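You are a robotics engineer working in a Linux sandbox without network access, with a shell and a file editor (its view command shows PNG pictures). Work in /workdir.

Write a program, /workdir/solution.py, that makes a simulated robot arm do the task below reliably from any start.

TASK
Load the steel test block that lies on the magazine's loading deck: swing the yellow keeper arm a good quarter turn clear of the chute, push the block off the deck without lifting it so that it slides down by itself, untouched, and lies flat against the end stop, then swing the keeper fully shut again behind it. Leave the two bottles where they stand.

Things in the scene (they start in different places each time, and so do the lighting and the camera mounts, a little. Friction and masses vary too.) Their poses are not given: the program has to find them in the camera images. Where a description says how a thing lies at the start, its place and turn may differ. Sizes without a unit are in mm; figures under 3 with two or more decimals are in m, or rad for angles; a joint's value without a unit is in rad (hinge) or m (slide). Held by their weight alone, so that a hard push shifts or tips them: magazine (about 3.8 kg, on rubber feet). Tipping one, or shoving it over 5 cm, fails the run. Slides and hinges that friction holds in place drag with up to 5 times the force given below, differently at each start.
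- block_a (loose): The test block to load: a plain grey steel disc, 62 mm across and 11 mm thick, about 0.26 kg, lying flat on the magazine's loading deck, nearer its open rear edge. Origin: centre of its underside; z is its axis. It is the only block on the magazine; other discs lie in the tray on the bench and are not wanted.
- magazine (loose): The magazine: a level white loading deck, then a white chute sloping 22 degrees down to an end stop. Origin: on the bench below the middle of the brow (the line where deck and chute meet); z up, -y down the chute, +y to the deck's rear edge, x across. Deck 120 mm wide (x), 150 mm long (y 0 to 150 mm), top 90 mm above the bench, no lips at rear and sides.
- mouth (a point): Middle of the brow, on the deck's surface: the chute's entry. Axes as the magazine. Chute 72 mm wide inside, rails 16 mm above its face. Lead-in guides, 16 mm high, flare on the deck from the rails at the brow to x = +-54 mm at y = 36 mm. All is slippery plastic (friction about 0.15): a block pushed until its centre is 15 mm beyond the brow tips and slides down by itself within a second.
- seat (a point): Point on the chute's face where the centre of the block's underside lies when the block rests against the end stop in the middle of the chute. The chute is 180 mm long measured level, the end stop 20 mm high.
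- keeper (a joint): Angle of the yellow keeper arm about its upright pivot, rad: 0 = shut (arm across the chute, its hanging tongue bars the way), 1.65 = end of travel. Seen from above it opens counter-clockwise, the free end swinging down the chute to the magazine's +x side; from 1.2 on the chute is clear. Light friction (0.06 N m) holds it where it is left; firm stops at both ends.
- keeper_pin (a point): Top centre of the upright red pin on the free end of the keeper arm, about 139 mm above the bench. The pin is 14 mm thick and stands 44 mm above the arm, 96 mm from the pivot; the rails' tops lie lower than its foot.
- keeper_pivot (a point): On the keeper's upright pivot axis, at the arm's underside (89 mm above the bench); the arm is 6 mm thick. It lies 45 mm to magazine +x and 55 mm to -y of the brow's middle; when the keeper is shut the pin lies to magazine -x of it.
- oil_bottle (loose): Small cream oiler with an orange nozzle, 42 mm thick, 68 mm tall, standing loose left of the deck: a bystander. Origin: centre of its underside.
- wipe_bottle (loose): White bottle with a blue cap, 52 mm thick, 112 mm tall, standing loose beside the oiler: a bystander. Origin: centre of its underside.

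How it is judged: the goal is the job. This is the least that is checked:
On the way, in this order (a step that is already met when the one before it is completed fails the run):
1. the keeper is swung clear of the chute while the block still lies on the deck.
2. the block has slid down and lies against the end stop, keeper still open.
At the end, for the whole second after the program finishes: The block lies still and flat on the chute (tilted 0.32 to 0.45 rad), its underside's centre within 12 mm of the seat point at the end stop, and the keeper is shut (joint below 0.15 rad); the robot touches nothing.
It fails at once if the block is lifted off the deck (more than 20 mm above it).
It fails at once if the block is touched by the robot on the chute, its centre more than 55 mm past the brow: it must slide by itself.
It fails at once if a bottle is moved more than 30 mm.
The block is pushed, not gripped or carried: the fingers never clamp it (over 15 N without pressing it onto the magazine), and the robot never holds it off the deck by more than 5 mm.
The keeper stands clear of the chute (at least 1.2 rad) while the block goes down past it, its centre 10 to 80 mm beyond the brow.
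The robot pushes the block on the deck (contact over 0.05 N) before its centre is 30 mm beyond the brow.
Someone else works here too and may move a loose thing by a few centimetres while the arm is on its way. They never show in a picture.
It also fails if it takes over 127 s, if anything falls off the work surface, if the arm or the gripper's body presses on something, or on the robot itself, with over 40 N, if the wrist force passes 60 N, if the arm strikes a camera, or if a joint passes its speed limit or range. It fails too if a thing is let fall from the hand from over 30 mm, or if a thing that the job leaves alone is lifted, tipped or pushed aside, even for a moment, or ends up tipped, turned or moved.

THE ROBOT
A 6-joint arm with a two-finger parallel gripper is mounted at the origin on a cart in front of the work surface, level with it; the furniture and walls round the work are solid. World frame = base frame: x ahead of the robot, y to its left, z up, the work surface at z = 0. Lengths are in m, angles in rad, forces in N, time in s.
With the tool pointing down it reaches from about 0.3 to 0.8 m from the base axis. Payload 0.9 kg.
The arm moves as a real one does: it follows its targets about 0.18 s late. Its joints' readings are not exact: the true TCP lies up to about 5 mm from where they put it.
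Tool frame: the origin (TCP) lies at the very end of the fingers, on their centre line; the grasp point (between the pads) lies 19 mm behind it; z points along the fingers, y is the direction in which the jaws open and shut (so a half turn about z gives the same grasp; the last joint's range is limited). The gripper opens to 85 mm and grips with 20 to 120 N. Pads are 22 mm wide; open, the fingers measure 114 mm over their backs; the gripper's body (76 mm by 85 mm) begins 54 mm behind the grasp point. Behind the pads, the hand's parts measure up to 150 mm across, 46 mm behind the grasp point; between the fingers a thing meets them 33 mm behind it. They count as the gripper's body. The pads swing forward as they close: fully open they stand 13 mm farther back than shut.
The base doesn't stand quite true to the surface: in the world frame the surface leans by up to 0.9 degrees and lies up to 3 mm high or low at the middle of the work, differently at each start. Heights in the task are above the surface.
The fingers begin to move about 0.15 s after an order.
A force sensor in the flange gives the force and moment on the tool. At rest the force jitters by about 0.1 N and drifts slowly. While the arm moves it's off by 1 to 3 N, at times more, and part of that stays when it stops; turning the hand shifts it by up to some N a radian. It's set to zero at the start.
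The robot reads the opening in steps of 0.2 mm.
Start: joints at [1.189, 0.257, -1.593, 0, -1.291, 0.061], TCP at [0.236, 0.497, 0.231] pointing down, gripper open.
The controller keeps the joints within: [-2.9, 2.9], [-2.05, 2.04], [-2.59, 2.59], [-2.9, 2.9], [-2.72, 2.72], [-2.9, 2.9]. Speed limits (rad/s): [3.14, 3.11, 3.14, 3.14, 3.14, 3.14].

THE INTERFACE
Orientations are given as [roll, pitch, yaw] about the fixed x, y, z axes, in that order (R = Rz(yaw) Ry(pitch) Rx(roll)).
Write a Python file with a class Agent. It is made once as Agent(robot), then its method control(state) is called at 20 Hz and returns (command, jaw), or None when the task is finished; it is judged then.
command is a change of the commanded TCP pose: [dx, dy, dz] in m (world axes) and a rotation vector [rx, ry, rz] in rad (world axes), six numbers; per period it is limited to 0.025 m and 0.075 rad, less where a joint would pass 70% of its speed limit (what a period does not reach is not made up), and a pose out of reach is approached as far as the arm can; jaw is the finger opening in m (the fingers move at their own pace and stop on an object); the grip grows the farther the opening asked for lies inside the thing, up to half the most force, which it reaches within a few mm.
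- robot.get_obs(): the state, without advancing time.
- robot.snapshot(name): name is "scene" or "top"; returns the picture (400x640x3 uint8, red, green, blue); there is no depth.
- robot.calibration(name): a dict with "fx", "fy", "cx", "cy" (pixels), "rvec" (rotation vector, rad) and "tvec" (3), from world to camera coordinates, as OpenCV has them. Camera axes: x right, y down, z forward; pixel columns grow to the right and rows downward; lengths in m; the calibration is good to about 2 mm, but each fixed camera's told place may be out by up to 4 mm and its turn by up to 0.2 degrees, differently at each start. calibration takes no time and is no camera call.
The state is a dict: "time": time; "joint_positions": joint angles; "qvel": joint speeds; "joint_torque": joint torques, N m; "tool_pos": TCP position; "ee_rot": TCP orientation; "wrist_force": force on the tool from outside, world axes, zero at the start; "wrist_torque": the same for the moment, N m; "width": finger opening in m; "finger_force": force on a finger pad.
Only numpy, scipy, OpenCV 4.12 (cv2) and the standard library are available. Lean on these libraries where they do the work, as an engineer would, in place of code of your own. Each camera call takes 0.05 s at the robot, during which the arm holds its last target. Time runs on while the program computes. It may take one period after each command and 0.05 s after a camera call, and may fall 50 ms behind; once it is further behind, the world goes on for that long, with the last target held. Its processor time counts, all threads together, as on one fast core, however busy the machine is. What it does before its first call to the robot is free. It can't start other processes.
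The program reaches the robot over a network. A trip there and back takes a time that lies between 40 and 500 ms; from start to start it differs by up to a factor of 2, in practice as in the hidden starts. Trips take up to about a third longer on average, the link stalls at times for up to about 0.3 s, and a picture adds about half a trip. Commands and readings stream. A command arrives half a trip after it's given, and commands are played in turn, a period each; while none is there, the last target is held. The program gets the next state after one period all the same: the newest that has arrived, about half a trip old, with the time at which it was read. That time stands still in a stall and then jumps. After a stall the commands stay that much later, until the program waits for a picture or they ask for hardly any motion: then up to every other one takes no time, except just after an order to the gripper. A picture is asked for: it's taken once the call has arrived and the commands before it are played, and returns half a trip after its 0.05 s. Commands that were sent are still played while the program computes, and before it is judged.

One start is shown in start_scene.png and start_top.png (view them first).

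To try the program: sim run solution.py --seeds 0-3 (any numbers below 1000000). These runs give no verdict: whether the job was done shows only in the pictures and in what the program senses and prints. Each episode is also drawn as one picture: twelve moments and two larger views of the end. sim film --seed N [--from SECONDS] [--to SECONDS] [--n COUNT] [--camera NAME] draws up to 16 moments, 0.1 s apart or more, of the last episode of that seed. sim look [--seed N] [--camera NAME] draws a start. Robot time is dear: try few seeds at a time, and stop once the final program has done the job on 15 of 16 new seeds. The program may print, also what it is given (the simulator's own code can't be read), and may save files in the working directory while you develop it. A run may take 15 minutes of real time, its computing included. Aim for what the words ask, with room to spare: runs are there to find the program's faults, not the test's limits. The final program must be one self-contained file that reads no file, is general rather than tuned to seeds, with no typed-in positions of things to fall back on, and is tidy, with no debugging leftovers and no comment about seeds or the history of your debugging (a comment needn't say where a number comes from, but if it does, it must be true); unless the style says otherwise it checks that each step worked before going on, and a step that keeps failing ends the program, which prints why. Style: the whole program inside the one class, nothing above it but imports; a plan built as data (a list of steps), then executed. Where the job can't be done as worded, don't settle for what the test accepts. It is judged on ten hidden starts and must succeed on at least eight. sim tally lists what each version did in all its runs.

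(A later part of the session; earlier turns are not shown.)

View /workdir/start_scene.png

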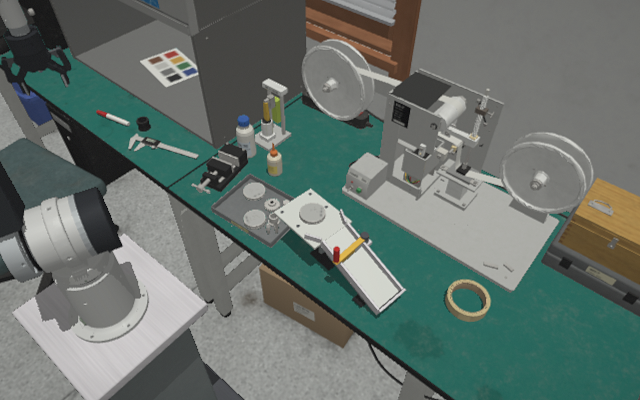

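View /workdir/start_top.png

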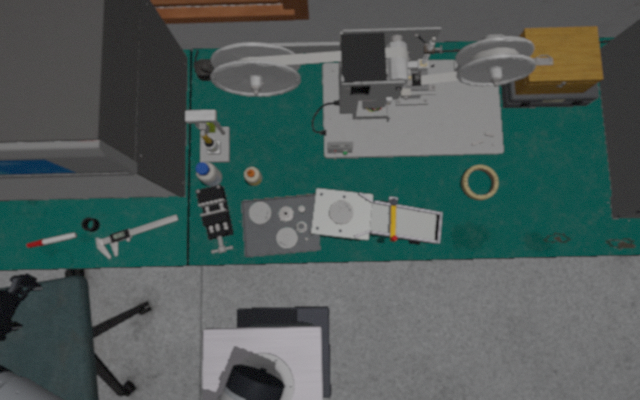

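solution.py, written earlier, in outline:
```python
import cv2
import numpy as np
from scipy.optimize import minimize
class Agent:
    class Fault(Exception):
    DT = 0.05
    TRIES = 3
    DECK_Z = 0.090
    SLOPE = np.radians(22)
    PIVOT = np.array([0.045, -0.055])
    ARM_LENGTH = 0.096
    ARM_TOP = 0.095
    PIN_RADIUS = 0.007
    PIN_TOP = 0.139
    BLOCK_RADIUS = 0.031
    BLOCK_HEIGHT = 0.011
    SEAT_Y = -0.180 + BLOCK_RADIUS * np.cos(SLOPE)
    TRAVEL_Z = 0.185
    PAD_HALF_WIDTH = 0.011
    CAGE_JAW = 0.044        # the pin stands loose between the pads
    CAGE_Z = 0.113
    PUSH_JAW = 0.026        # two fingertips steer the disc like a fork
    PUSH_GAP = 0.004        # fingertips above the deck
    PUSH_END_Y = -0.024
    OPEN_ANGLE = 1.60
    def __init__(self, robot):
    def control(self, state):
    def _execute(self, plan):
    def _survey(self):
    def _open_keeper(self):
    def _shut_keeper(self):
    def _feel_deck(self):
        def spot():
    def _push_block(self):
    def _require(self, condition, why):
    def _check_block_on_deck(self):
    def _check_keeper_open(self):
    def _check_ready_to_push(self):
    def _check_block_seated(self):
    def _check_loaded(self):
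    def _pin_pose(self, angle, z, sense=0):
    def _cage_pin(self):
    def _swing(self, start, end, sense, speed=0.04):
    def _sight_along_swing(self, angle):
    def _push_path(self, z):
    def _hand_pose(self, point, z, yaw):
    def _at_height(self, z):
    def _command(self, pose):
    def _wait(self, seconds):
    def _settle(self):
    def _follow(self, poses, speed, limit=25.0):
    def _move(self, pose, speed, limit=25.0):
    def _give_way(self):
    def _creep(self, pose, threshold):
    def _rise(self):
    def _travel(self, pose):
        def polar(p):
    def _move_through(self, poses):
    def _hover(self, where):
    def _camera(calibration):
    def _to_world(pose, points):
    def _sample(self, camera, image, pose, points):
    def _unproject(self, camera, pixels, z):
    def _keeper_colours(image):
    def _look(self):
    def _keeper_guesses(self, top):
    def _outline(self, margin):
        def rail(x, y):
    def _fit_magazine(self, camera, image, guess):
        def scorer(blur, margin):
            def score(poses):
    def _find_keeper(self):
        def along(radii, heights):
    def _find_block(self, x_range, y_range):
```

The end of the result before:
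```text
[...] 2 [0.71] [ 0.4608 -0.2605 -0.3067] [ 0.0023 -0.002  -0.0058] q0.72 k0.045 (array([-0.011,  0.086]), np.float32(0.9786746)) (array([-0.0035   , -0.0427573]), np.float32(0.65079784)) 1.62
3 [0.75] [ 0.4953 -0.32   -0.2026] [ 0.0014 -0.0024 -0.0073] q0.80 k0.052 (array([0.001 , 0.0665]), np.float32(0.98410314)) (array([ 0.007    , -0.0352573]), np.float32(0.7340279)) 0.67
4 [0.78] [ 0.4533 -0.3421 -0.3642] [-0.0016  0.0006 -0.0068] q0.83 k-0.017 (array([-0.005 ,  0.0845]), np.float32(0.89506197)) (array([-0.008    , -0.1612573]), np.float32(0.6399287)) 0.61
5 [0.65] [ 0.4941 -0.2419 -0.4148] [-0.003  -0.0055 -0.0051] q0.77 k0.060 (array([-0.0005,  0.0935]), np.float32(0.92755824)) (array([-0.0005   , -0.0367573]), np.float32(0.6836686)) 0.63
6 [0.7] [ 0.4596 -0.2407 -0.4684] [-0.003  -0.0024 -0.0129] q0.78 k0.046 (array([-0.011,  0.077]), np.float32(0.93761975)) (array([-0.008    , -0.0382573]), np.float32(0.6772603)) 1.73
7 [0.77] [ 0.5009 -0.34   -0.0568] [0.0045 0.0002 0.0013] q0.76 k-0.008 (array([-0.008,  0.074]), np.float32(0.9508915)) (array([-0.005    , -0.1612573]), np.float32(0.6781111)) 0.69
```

```bash
cd /workdir; mkdir -p log; cat > wrap.txt <<'E'


_Base = Agent
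import pickle, os
class Agent(_Base):
    def __init__(s, robot):
        s.L=[]; s.looks=[]; s.cal={n:robot.calibration(n) for n in('scene','top')}
        super().__init__(robot)
    def _look(s):
        try:
            yield from super()._look()
        finally:
            s.looks.append(dict(t=s.state['time'],img=s.image,seen=s.seen.copy(),k=s.keeper,bias=s.bias.copy(),tg=s.target.copy()))
    def _sight_along_swing(s,a):
        b=s.bias.copy()
        yield from super()._sight_along_swing(a)
        print('   sight %.2f saw %.3f shift'%(a,s.keeper),((s.bias-b)*1000).round(1))
    def _creep(s,p,t):
        r=yield from super()._creep(p,t)
        print('   creep',None if r is None else ((r-p[:3])*1000).round(1),r)
        return r
    def _find_block(s,*a):
        r=super()._find_block(*a); s.fb=getattr(s,'fb',[])+['%.0f,%.0f:%.2f'%(*(r[0]*1000),r[1])]; return r
    def control(s, st):
        r=super().control(st)
        s.L.append(np.r_[st['time'],s.target,st['tool_pos'],st['wrist_force'],st['width'],st['finger_force'],st['joint_positions']])
        if r is None:
            nm='log/%.4f.pkl'%abs(s.cal['top']['tvec'][1]*100)
            print(nm,'keeper %.3f'%s.keeper,'blocks',*s.fb)
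            print('seen',*['%.0f,%.0f,%.2f'%(l['seen'][0]*1e3,l['seen'][1]*1e3,l['seen'][2]) for l in s.looks])
            pickle.dump(dict(L=np.array(s.L),looks=s.looks,cal=s.cal),open(nm,'wb'))
        return r
E
cat solution.py wrap.txt > dev.py; time sim run dev.py --seeds 0-1; ls pics
```

```text
seed 0: ran (73.08 s, 0.45 s of it while the program computed)
  peaks (forces smoothed over 0.04 s; joint_speed as a share of its limit): {'wrist_N': 16.93, 'joint_speed': 0.19}
  printed:
      2.1 s  done: find the magazine
       sight 1.43 saw 1.474 shift [-3.8  1.8  0. ]
     22.8 s  done: open the keeper
       creep [ 0.2  0.3 23.6] [ 0.4675712  -0.23105782  0.09561949]
     34.3 s  done: feel the deck's height
     50.2 s  done: push the block over the brow
       sight 0.17 saw 0.228 shift [0.8 5.5 0. ]
       creep None None
     71.5 s  done: shut the keeper
    The block is loaded and the keeper is shut.
    log/50.3743.pkl keeper -0.025 blocks -9,86:0.98 -11,86:0.97 -9,86:0.86 -9,87:0.94 -11,86:0.96 -11,86:0.96 -4,-151:0.94 -7,-149:0.93
    seen 461,-260,-0.31 461,-260,-0.31 461,-260,-0.31 461,-261,-0.31 460,-260,-0.31 461,-260,-0.31 460,-260,-0.31 460,-261,-0.31 460,-261,-0.31 460,-261,-0.31 461,-260,-0.31 460,-261,-0.31 460,-261,-0.31 460,-261,-0.31 460,-261,-0.31 463,-256,-0.35
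seed 1: ran (77.38 s, 0.82 s of it while the program computed)
  peaks (forces smoothed over 0.04 s; joint_speed as a share of its limit): {'wrist_N': 12.83, 'joint_speed': 0.25}
  printed:
      2.1 s  done: find the magazine
       sight 1.43 saw 1.432 shift [-0.1  0.1  0. ]
     23.1 s  done: open the keeper
       creep [ 0.1  0.2 21.2] [ 0.49899774 -0.26315239  0.09316381]
     34.6 s  done: feel the deck's height
     56.0 s  done: push the block over the brow
       sight 0.17 saw 0.061 shift [ -0.9 -10.5   0. ]
       creep None None
     75.8 s  done: shut the keeper
    The block is loaded and the keeper is shut.
    log/47.6279.pkl keeper 0.035 blocks 9,95:0.94 10,93:0.92 13,98:0.85 15,95:0.78 12,95:0.94 12,95:0.94 12,95:0.94 12,95:0.94 -4,-151:0.92 -5,-149:0.91
    seen 492,-302,-0.26 492,-302,-0.26 492,-302,-0.26 492,-301,-0.26 492,-302,-0.26 492,-302,-0.26 492,-302,-0.26 491,-302,-0.25 492,-302,-0.26 492,-302,-0.26 492,-302,-0.26 492,-302,-0.26 492,-302,-0.26 491,-302,-0.26 492,-302,-0.26 491,-302,-0.26 491,-302,-0.25
seed 0 drawn, picture: /workdir/pics/film_10_0.png
seed 1 drawn, picture: /workdir/pics/film_10_1.png
2 run
film_10_0.png
film_10_1.png

real	2m22.663s
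user	0m0.092s
sys	0m0.021s
```

View /workdir/pics/film_10_0.png

```bash
cd /workdir; cat > show.py <<'E'
import pickle,cv2,numpy as np,sys
from solution import Agent
class R:
    def __init__(s,d):s.d=d
    def calibration(s,n):return s.d['cal'][n]
d=pickle.load(open(sys.argv[1],'rb'));a=Agent(R(d));T=[]
def px(p,P):return (cv2.perspectiveTransform(a._to_world(p,np.array(P,float))[None],a.cameras['scene'])[0]+.5-[240,140])*2.5
for l in d['looks']:
    im=cv2.resize(l['img'][140:330,240:440,::-1],None,fx=2.5,fy=2.5,interpolation=cv2.INTER_CUBIC)
    for u in px(l['seen'],a._outline(0)[0]):cv2.circle(im,tuple(u.astype(int)),1,(255,0,255),-1)
    k=l['k'];q=a.PIVOT-.096*np.array([np.cos(k),np.sin(k)])
    u=px(l['seen'],[[*a.PIVOT,.095],[*q,.095],[*q,.139]]).astype(int);cv2.polylines(im,[u],False,(255,0,0))
    cv2.putText(im,'%.1f k%.3f'%(l['t'],k),(5,20),0,.6,(0,255,255),2);T.append(im)
if len(sys.argv)>2:T=[T[i] for i in eval(sys.argv[2])]
while len(T)%4:T.append(T[0]*0)
cv2.imwrite('l.png',np.vstack([np.hstack(T[i:i+4]) for i in range(0,len(T),4)]))
E
python3 show.py log/50.3743.pkl; python3 -c "import matplotlib; print(1)"
cat > pl.py <<'E'
import pickle,numpy as np,sys
L=pickle.load(open(sys.argv[1],'rb'))['L'];np.set_printoptions(suppress=True,linewidth=200,precision=1)
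for r in L[(L[:,0]>float(sys.argv[2]))&(L[:,0]<float(sys.argv[3]))][::int(sys.argv[4])]:print('%.2f'%r[0],r[1:4]*1e3,'%.2f'%r[4],(r[5:8]-r[1:4])*1e3,r[8:11],'%.1f %.1f'%(r[11]*1e3,r[12]))
E
python3 pl.py log/50.3743.pkl 28 33 2; echo; python3 pl.py log/50.3743.pkl 56 71 4
```

View /workdir/l.png

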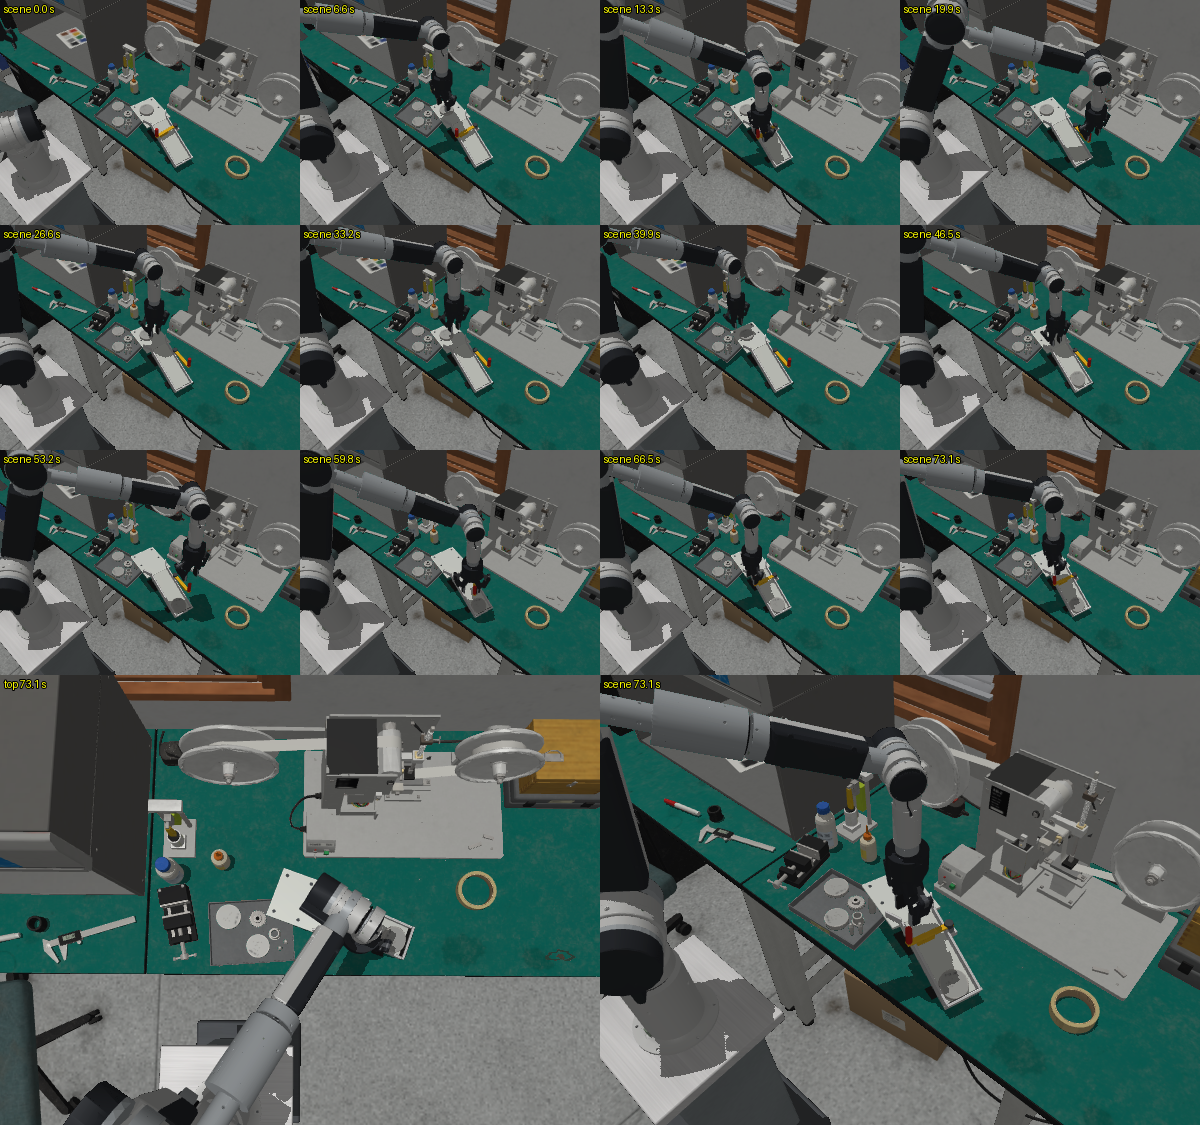

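```text
28.02 [ 467.3 -231.3  117.2] 1.26 [0.1 0.2 3.2] [-0.9  0.7 -0.1] 25.9 0.0
28.12 [ 467.3 -231.3  114.5] 1.26 [0.1 0.2 6. ] [-1.1  0.4  0.2] 25.9 0.0
28.21 [ 467.3 -231.3  111.7] 1.26 [0.1 0.2 8.7] [-0.5  0.7 -0. ] 25.9 0.0
28.32 [ 467.3 -231.3  108.9] 1.26 [ 0.1  0.2 11.5] [-1.   0.7 -0.1] 25.9 0.0
28.41 [ 467.3 -231.3  106.2] 1.26 [ 0.2  0.2 13.9] [-0.8  0.2  0.5] 25.9 0.0
28.52 [ 467.3 -231.3  103.4] 1.26 [ 0.2  0.2 14.7] [-1.1 -0.4  0.3] 25.9 0.0
28.62 [ 467.3 -231.3  102. ] 1.26 [ 0.1  0.2 13.5] [-0.6  0.5 -0. ] 25.9 0.0
28.72 [ 467.3 -231.3  102. ] 1.26 [ 0.   0.2 10.7] [-0.3  0.9  0.3] 25.9 0.0
28.81 [ 467.3 -231.3  102. ] 1.26 [0.1 0.2 8.2] [-0.9  0.7  0.5] 25.9 0.0
28.92 [ 467.3 -231.3  102. ] 1.26 [0.1 0.2 5.3] [-1.1  0.   0.2] 25.9 0.0
29.02 [ 467.3 -231.3  102. ] 1.26 [0.1 0.2 2.7] [-0.5  0.5  0.9] 25.9 0.0
29.12 [ 467.3 -231.3  102. ] 1.26 [0.  0.4 1.1] [-0.6 -0.   0.2] 25.9 0.0
29.22 [ 467.3 -231.3  101.8] 1.26 [0.1 0.3 0.9] [-0.7 -0.2 -0.3] 25.9 0.0
29.32 [ 467.3 -231.3  101.4] 1.26 [0.2 0.3 1.3] [-0.9  0.   0.5] 25.9 0.0
29.41 [ 467.3 -231.3  101. ] 1.26 [0.2 0.3 1.6] [-1.  -0.3  0.6] 25.9 0.0
29.52 [ 467.3 -231.3  100.6] 1.26 [0.2 0.3 2. ] [-1.1  0.2  0.4] 25.9 0.0
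29.61 [ 467.3 -231.3  100.2] 1.26 [0.2 0.3 2.4] [-0.7  0.1  0.1] 25.9 0.0
29.72 [ 467.3 -231.3   99.8] 1.26 [0.2 0.3 2.7] [-1.  -0.1  0.1] 25.9 0.0
29.82 [ 467.3 -231.3   99.4] 1.26 [0.2 0.3 2.6] [-1.1  0.8  0.4] 25.9 0.0
29.92 [ 467.3 -231.3   99. ] 1.26 [0.1 0.3 2.6] [-1.   0.6  0.3] 25.9 0.0
30.01 [ 467.3 -231.3   98.6] 1.26 [0.1 0.3 2.6] [-0.8  0.3  0.4] 25.9 0.0
30.11 [ 467.3 -231.3   98.2] 1.26 [0.1 0.3 2.6] [-1.  -0.1  0.3] 25.9 0.0
30.15 [ 467.3 -231.3   97.8] 1.26 [0.1 0.3 2.9] [-1.1  0.   0.6] 25.9 0.0
30.15 [ 467.3 -231.3   97.7] 1.26 [0.1 0.3 3. ] [-1.1  0.   0.6] 25.9 0.0
30.42 [ 467.3 -231.3   97.3] 1.26 [0.1 0.3 2.4] [-0.4  0.3  0.3] 25.9 0.0
30.51 [ 467.3 -231.3   96.9] 1.26 [0.1 0.3 2.5] [-0.8  0.2  0.1] 25.9 0.0
30.62 [ 467.3 -231.3   96.5] 1.26 [0.1 0.3 2.8] [-0.7  0.4  0.8] 25.9 0.0
30.72 [ 467.3 -231.3   96.1] 1.26 [0.2 0.3 3. ] [-1.   0.6  0.5] 25.9 0.0
30.81 [ 467.3 -231.3   95.7] 1.26 [0.2 0.3 3. ] [-1.   0.4  0.9] 25.9 0.0
30.92 [ 467.3 -231.3   95.3] 1.26 [0.1 0.3 3. ] [-0.7  0.1  0.7] 25.9 0.0
31.02 [ 467.3 -231.3   95. ] 1.26 [0.1 0.3 3. ] [-0.7  0.2  0.6] 25.9 0.0
31.12 [ 467.3 -231.3   94.6] 1.26 [0.1 0.3 3. ] [-0.7 -0.1  0.3] 25.9 0.0
31.21 [ 467.3 -231.3   94.2] 1.26 [0.1 0.3 3. ] [-0.9  0.1  0.6] 25.9 0.0
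31.32 [ 467.3 -231.3   93.8] 1.26 [0.1 0.3 3. ] [-0.4  0.3  0.5] 25.9 0.0
31.42 [ 467.3 -231.3   93.4] 1.26 [0.1 0.3 3. ] [-0.3  0.1  0.5] 25.9 0.0
31.52 [ 467.3 -231.3   93. ] 1.26 [0.1 0.3 3. ] [-0.7  0.1  0.5] 25.9 0.0
31.62 [ 467.3 -231.3   92.7] 1.26 [0.2 0.3 3. ] [-1.   0.   1.9] 25.9 0.7
31.71 [ 467.6 -231.1   95.6] 1.26 [ 0. -0. -0.] [-1.5  0.8  4. ] 25.9 1.8
31.82 [ 467.6 -231.1   97. ] 1.26 [ 0.1 -0.  -1.5] [-1.7  1.7  8.1] 25.9 3.7
31.92 [ 467.6 -231.1  103.3] 1.26 [ 0.2 -0.1 -7.9] [-2.6  2.5 10.6] 25.9 5.1
32.01 [ 467.6 -231.1  113. ] 1.26 [  0.2  -0.1 -17.6] [-3.2  3.  13.4] 25.9 6.4
32.11 [ 467.6 -231.1  122.9] 1.26 [  0.3  -0.1 -27.5] [-3.4  3.7 16.1] 25.9 7.8
32.21 [ 467.6 -231.1  132.9] 1.26 [  0.3  -0.1 -37.5] [-3.8  2.8 17.1] 25.9 8.2
32.31 [ 467.6 -231.1  142.8] 1.26 [  0.3  -0.1 -47.4] [-3.6  1.1 16.2] 25.9 8.0
32.42 [ 467.6 -231.1  152.7] 1.26 [ -0.6   0.3 -56.9] [-0.3  0.3  0.5] 25.9 0.2
32.52 [ 467.6 -231.1  162.7] 1.26 [ -3.1   1.4 -62.4] [-1.3  0.3 -1.2] 25.9 0.0
32.61 [ 467.6 -231.1  172.6] 1.26 [ -1.9   0.9 -62.4] [-1.4 -0.7  0.1] 25.9 0.0
32.72 [ 467.6 -231.1  181.1] 1.26 [ -0.5   0.5 -58.2] [-0.4  0.6  0.5] 25.9 0.0
32.82 [ 467.6 -231.1  184.7] 1.26 [ -0.    0.4 -51.1] [-1.1 -0.1  0.3] 25.9 0.0
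32.92 [ 467.6 -231.1  185. ] 1.26 [  0.1   0.4 -41.1] [-0.9  0.1 -0.5] 25.9 0.0

56.01 [ 451.8 -417.   129.1] 1.23 [ 0.4 -0.1 10.8] [-0.7 -0.1  0.4] 43.9 0.0
56.21 [ 451.7 -416.9  125.2] 1.23 [ 0.5 -0.  10.8] [-0.9 -0.3 -0.4] 43.9 0.0
56.41 [ 451.5 -416.9  121.3] 1.23 [ 0.5 -0.  10.8] [-0.6  0.1  0.4] 43.9 0.0
56.61 [ 451.3 -416.8  117.4] 1.22 [ 0.5  0.  10.8] [-0.3  0.2  0.6] 43.9 0.0
56.80 [ 451.2 -416.7  113.5] 1.22 [ 0.5  0.  11. ] [-1.2 -0.1  0.5] 43.9 0.0
57.00 [ 451.2 -416.7  113. ] 1.22 [0.4 0.1 7.5] [-1.6  0.2  1. ] 43.9 0.0
57.21 [ 451.2 -416.7  113. ] 1.22 [0.2 0.2 3.5] [-1.  -0.1  0.6] 43.9 0.0
57.41 [ 451.2 -416.7  113. ] 1.22 [-0.   0.2  0.8] [-0.9  0.6  0.3] 43.9 0.0
57.61 [ 447.4 -415.3  113. ] 1.22 [ 3.8 -1.2  0.6] [-0.4  0.3  0.1] 43.9 0.0
57.80 [ 439.9 -412.6  113. ] 1.22 [11.3 -4.   0.6] [-0.8  0.3  0.7] 43.9 0.0
58.01 [ 432.8 -409.1  113. ] 1.17 [17.6 -6.9 -0.5] [-0.3  0.9  0.8] 43.9 0.0
58.21 [ 426.2 -404.6  113. ] 1.09 [17.7 -8.8 -2.4] [-0.9 -0.3  0.4] 43.9 0.0
58.41 [ 420.  -399.6  113. ] 1.01 [ 17.4 -11.5  -0.1] [ 1.7 -0.1 -1.2] 43.9 0.8
58.61 [ 414.2 -394.1  113. ] 0.92 [ 16.3 -12.9   0.3] [ 1.3  0.2 -1.2] 43.9 0.7
58.81 [ 408.9 -388.1  113. ] 0.84 [ 15.2 -14.2   0.3] [ 2.3  0.4 -0.7] 43.9 0.7
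59.01 [ 404.1 -381.8  113. ] 0.76 [ 14.  -15.5   0.5] [ 2.7  0.  -0.1] 43.9 0.7
59.21 [ 399.8 -375.   113. ] 0.68 [ 12.2 -17.2   0.6] [ 3.5 -0.1 -0.1] 43.9 0.7
59.41 [ 396.1 -367.9  113. ] 0.60 [ 10.  -19.2   0.7] [ 4.2 -0.5  0.6] 43.9 0.7
59.61 [ 393.  -360.6  113. ] 0.51 [  8.1 -20.5   0.7] [ 3.9 -1.8 -0. ] 43.9 0.7
59.81 [ 390.5 -353.   113. ] 0.43 [  6.5 -21.2   0.7] [ 3.  -2.1 -0.8] 43.9 0.7
60.01 [ 388.7 -345.3  113. ] 0.35 [  4.9 -21.8   0.7] [ 5.1 -1.9 -0.9] 43.9 0.7
60.21 [ 387.5 -337.4  113. ] 0.27 [  3.2 -22.3   0.7] [ 4.5 -1.8 -0.3] 43.9 0.7
60.41 [ 386.9 -329.4  113. ] 0.19 [  1.6 -22.6   0.6] [ 4.3 -3.2 -0.4] 43.9 0.7
60.61 [ 387.  -321.5  113. ] 0.10 [ -0.1 -22.8   0.6] [ 5.1 -4.2 -1.4] 43.9 0.7
60.81 [ 387.7 -313.5  113. ] 0.02 [ -1.8 -22.8   0.6] [ 5.4 -4.2 -0.7] 43.9 0.7
61.01 [ 389.1 -305.7  113. ] -0.06 [ -3.5 -22.7   0.6] [ 5.9 -5.4 -0.8] 43.9 0.7
61.21 [ 391.  -298.4  113. ] -0.14 [ -5.1 -22.    0.6] [ 5.1 -5.4 -1.1] 43.9 0.7
61.41 [ 391.1 -297.9  113. ] -0.14 [ -4.3 -14.5   0.6] [ 4.  -5.7 -0.5] 43.9 0.7
61.61 [ 391.1 -297.9  113. ] -0.14 [-2.7 -6.8  0.6] [ 4.5 -6.  -1.4] 43.9 0.7
61.81 [ 391.1 -297.9  113. ] -0.14 [-1.3 -1.9  0.6] [ 3.9 -6.4 -1. ] 43.9 0.7
62.01 [ 391.1 -297.9  113. ] -0.14 [-0.5 -0.4  0.5] [ 3.5 -5.6 -0.1] 43.9 0.7
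62.84 [ 390.9 -298.   113. ] -0.12 [0.3 0.4 0.5] [ 2.8 -6.  -0.1] 43.9 0.7
63.05 [ 391.  -295.9  113. ] -0.11 [ 0.2 -1.7  0.5] [ 2.5 -5.9  0.5] 43.9 0.7
63.25 [ 391.8 -293.   113. ] -0.14 [-0.6 -4.6  0.5] [ 2.9 -6.1 -0.4] 43.9 0.7
63.45 [ 392.7 -290.2  113. ] -0.17 [-1.8 -6.9  0.6] [ 3.1 -5.7 -0.2] 43.9 0.7
63.65 [ 393.7 -287.4  113. ] -0.20 [-2.2 -7.1  0.5] [ 3.8 -6.8 -1.6] 43.9 0.7
63.84 [ 394.8 -284.7  113. ] -0.23 [-2.3 -7.1  0.6] [ 4.4 -6.4 -2.3] 43.9 0.7
64.05 [ 395.9 -281.9  113. ] -0.26 [-2.4 -7.   0.6] [ 5.1 -7.  -0.9] 43.9 0.7
64.25 [ 396.4 -280.9  113. ] -0.27 [-1.9 -5.2  0.7] [ 4.4 -7.2 -0.5] 43.9 0.7
64.45 [ 396.4 -280.9  113. ] -0.27 [-0.8 -3.   0.7] [  3.6 -12.9  -1.5] 43.9 3.3
64.65 [ 396.4 -280.9  113. ] -0.27 [-0.1 -1.6  0.7] [  3.1 -13.6  -1.9] 43.9 4.0
64.85 [ 396.5 -280.7  113. ] -0.27 [-0.  -1.4  0.7] [  3.4 -13.9  -2.3] 43.9 4.1
65.05 [ 396.8 -280.   113. ] -0.28 [-0.4 -2.1  0.7] [  3.  -13.9  -2.7] 43.9 4.1
65.24 [ 397.2 -279.3  113. ] -0.29 [-0.7 -2.8  0.7] [  3.3 -14.3  -2.9] 43.9 4.1
65.45 [ 397.4 -278.8  113. ] -0.30 [-0.8 -3.   0.7] [  2.9 -14.   -2. ] 43.9 4.2
65.65 [ 397.7 -278.1  113. ] -0.30 [-0.8 -2.9  0.7] [  2.9 -14.2  -2.4] 43.9 4.1
65.85 [ 398.1 -277.5  113. ] -0.31 [-0.9 -2.9  0.7] [  2.5 -14.3  -1.6] 43.9 4.2
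66.05 [ 398.4 -276.9  113. ] -0.32 [-0.9 -2.9  0.7] [  2.9 -14.8  -2.2] 43.9 4.2
66.25 [ 398.7 -276.2  113. ] -0.33 [-0.9 -2.9  0.7] [  2.4 -15.   -1.2] 43.9 4.2
66.45 [ 399.  -275.6  113. ] -0.33 [-0.9 -2.9  0.7] [  2.4 -14.4  -1.3] 43.9 4.2
66.65 [ 399.3 -275.   113. ] -0.34 [-1.  -2.9  0.7] [  2.1 -14.5  -1.4] 43.9 4.2
66.84 [ 399.4 -274.8  113. ] -0.34 [-0.7 -2.4  0.7] [  2.1 -14.8  -1.4] 43.9 4.2
67.05 [ 399.4 -274.8  113. ] -0.34 [-0.4 -1.7  0.7] [  2.6 -14.4  -1.5] 43.9 4.3
67.25 [ 399.4 -274.8  113. ] -0.34 [-0.2 -1.2  0.7] [  2.8 -14.5  -0.9] 43.9 4.2
67.45 [ 399.4 -274.8  113. ] -0.34 [-0.2 -1.2  0.7] [  2.5 -14.4  -0.9] 43.9 4.3
67.64 [ 399.4 -274.8  113. ] -0.34 [-0.2 -1.2  0.7] [  2.2 -14.5  -1.1] 43.9 4.3
67.85 [ 399.4 -274.8  113. ] -0.34 [-0.2 -1.2  0.7] [  2.5 -14.4  -1.2] 43.9 4.3
68.04 [ 398.7 -276.7  113. ] -0.34 [0.5 0.7 0.7] [  2.6 -14.4  -0.9] 43.9 4.3
68.25 [ 396.1 -284.2  113. ] -0.32 [3.1 8.2 0.7] [  2.5 -14.6  -1. ] 43.9 4.3
68.45 [ 393.6 -291.2  113. ] -0.31 [ 5.6 15.2  0.7] [  2.5 -14.7  -1.1] 43.9 4.3
68.65 [ 393.4 -291.7  113. ] -0.31 [ 4.6 14.1  0.7] [ 4.8 -6.2  0.2] 43.9 0.0
68.85 [ 393.4 -291.7  113. ] -0.31 [2.  5.9 1.4] [ 4.6 -4.5 -0.1] 43.9 0.0
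69.05 [ 393.4 -291.7  113. ] -0.31 [0.1 0.9 0.6] [ 4.7 -5.2 -0. ] 43.9 0.0
69.24 [ 393.4 -291.7  114.4] -0.31 [ 0.1  0.4 -0.8] [ 4.6 -5.4 -0.2] 43.9 0.0
69.45 [ 393.4 -291.7  129.8] -0.31 [  0.2   0.3 -16.2] [ 4.8 -5.6 -0.1] 43.9 0.0
69.64 [ 393.4 -291.7  149. ] -0.31 [  0.1   0.3 -35.4] [ 4.4 -5.3 -0.3] 43.9 0.0
69.85 [ 393.4 -291.7  168.2] -0.31 [ -0.9   0.9 -50.5] [ 4.8 -5.8 -1.2] 43.9 0.0
70.04 [ 393.4 -291.7  183.6] -0.31 [  0.1   0.3 -47.4] [ 5.6 -5.5 -0.8] 43.9 0.0
70.25 [ 393.4 -291.7  185. ] -0.31 [  0.2   0.2 -28.1] [ 4.5 -6.6  0.7] 43.9 0.0
70.45 [ 393.4 -291.7  185. ] -0.31 [ 0.3  0.2 -9.5] [ 4.3 -4.9  0.1] 43.9 0.0
70.65 [ 393.4 -291.7  185. ] -0.31 [ 0.3  0.2 -0.5] [ 4.3 -5.9  0. ] 43.9 0.0
70.85 [ 393.4 -291.7  185. ] -0.31 [0.  0.4 0.1] [ 4.4 -6.1 -0.5] 43.9 0.0
Traceback (most recent call last):
  File "<string>", line 1, in <module>
    import matplotlib; print(1)
    ^^^^^^^^^^^^^^^^^
ModuleNotFoundError: No module named 'matplotlib'
```

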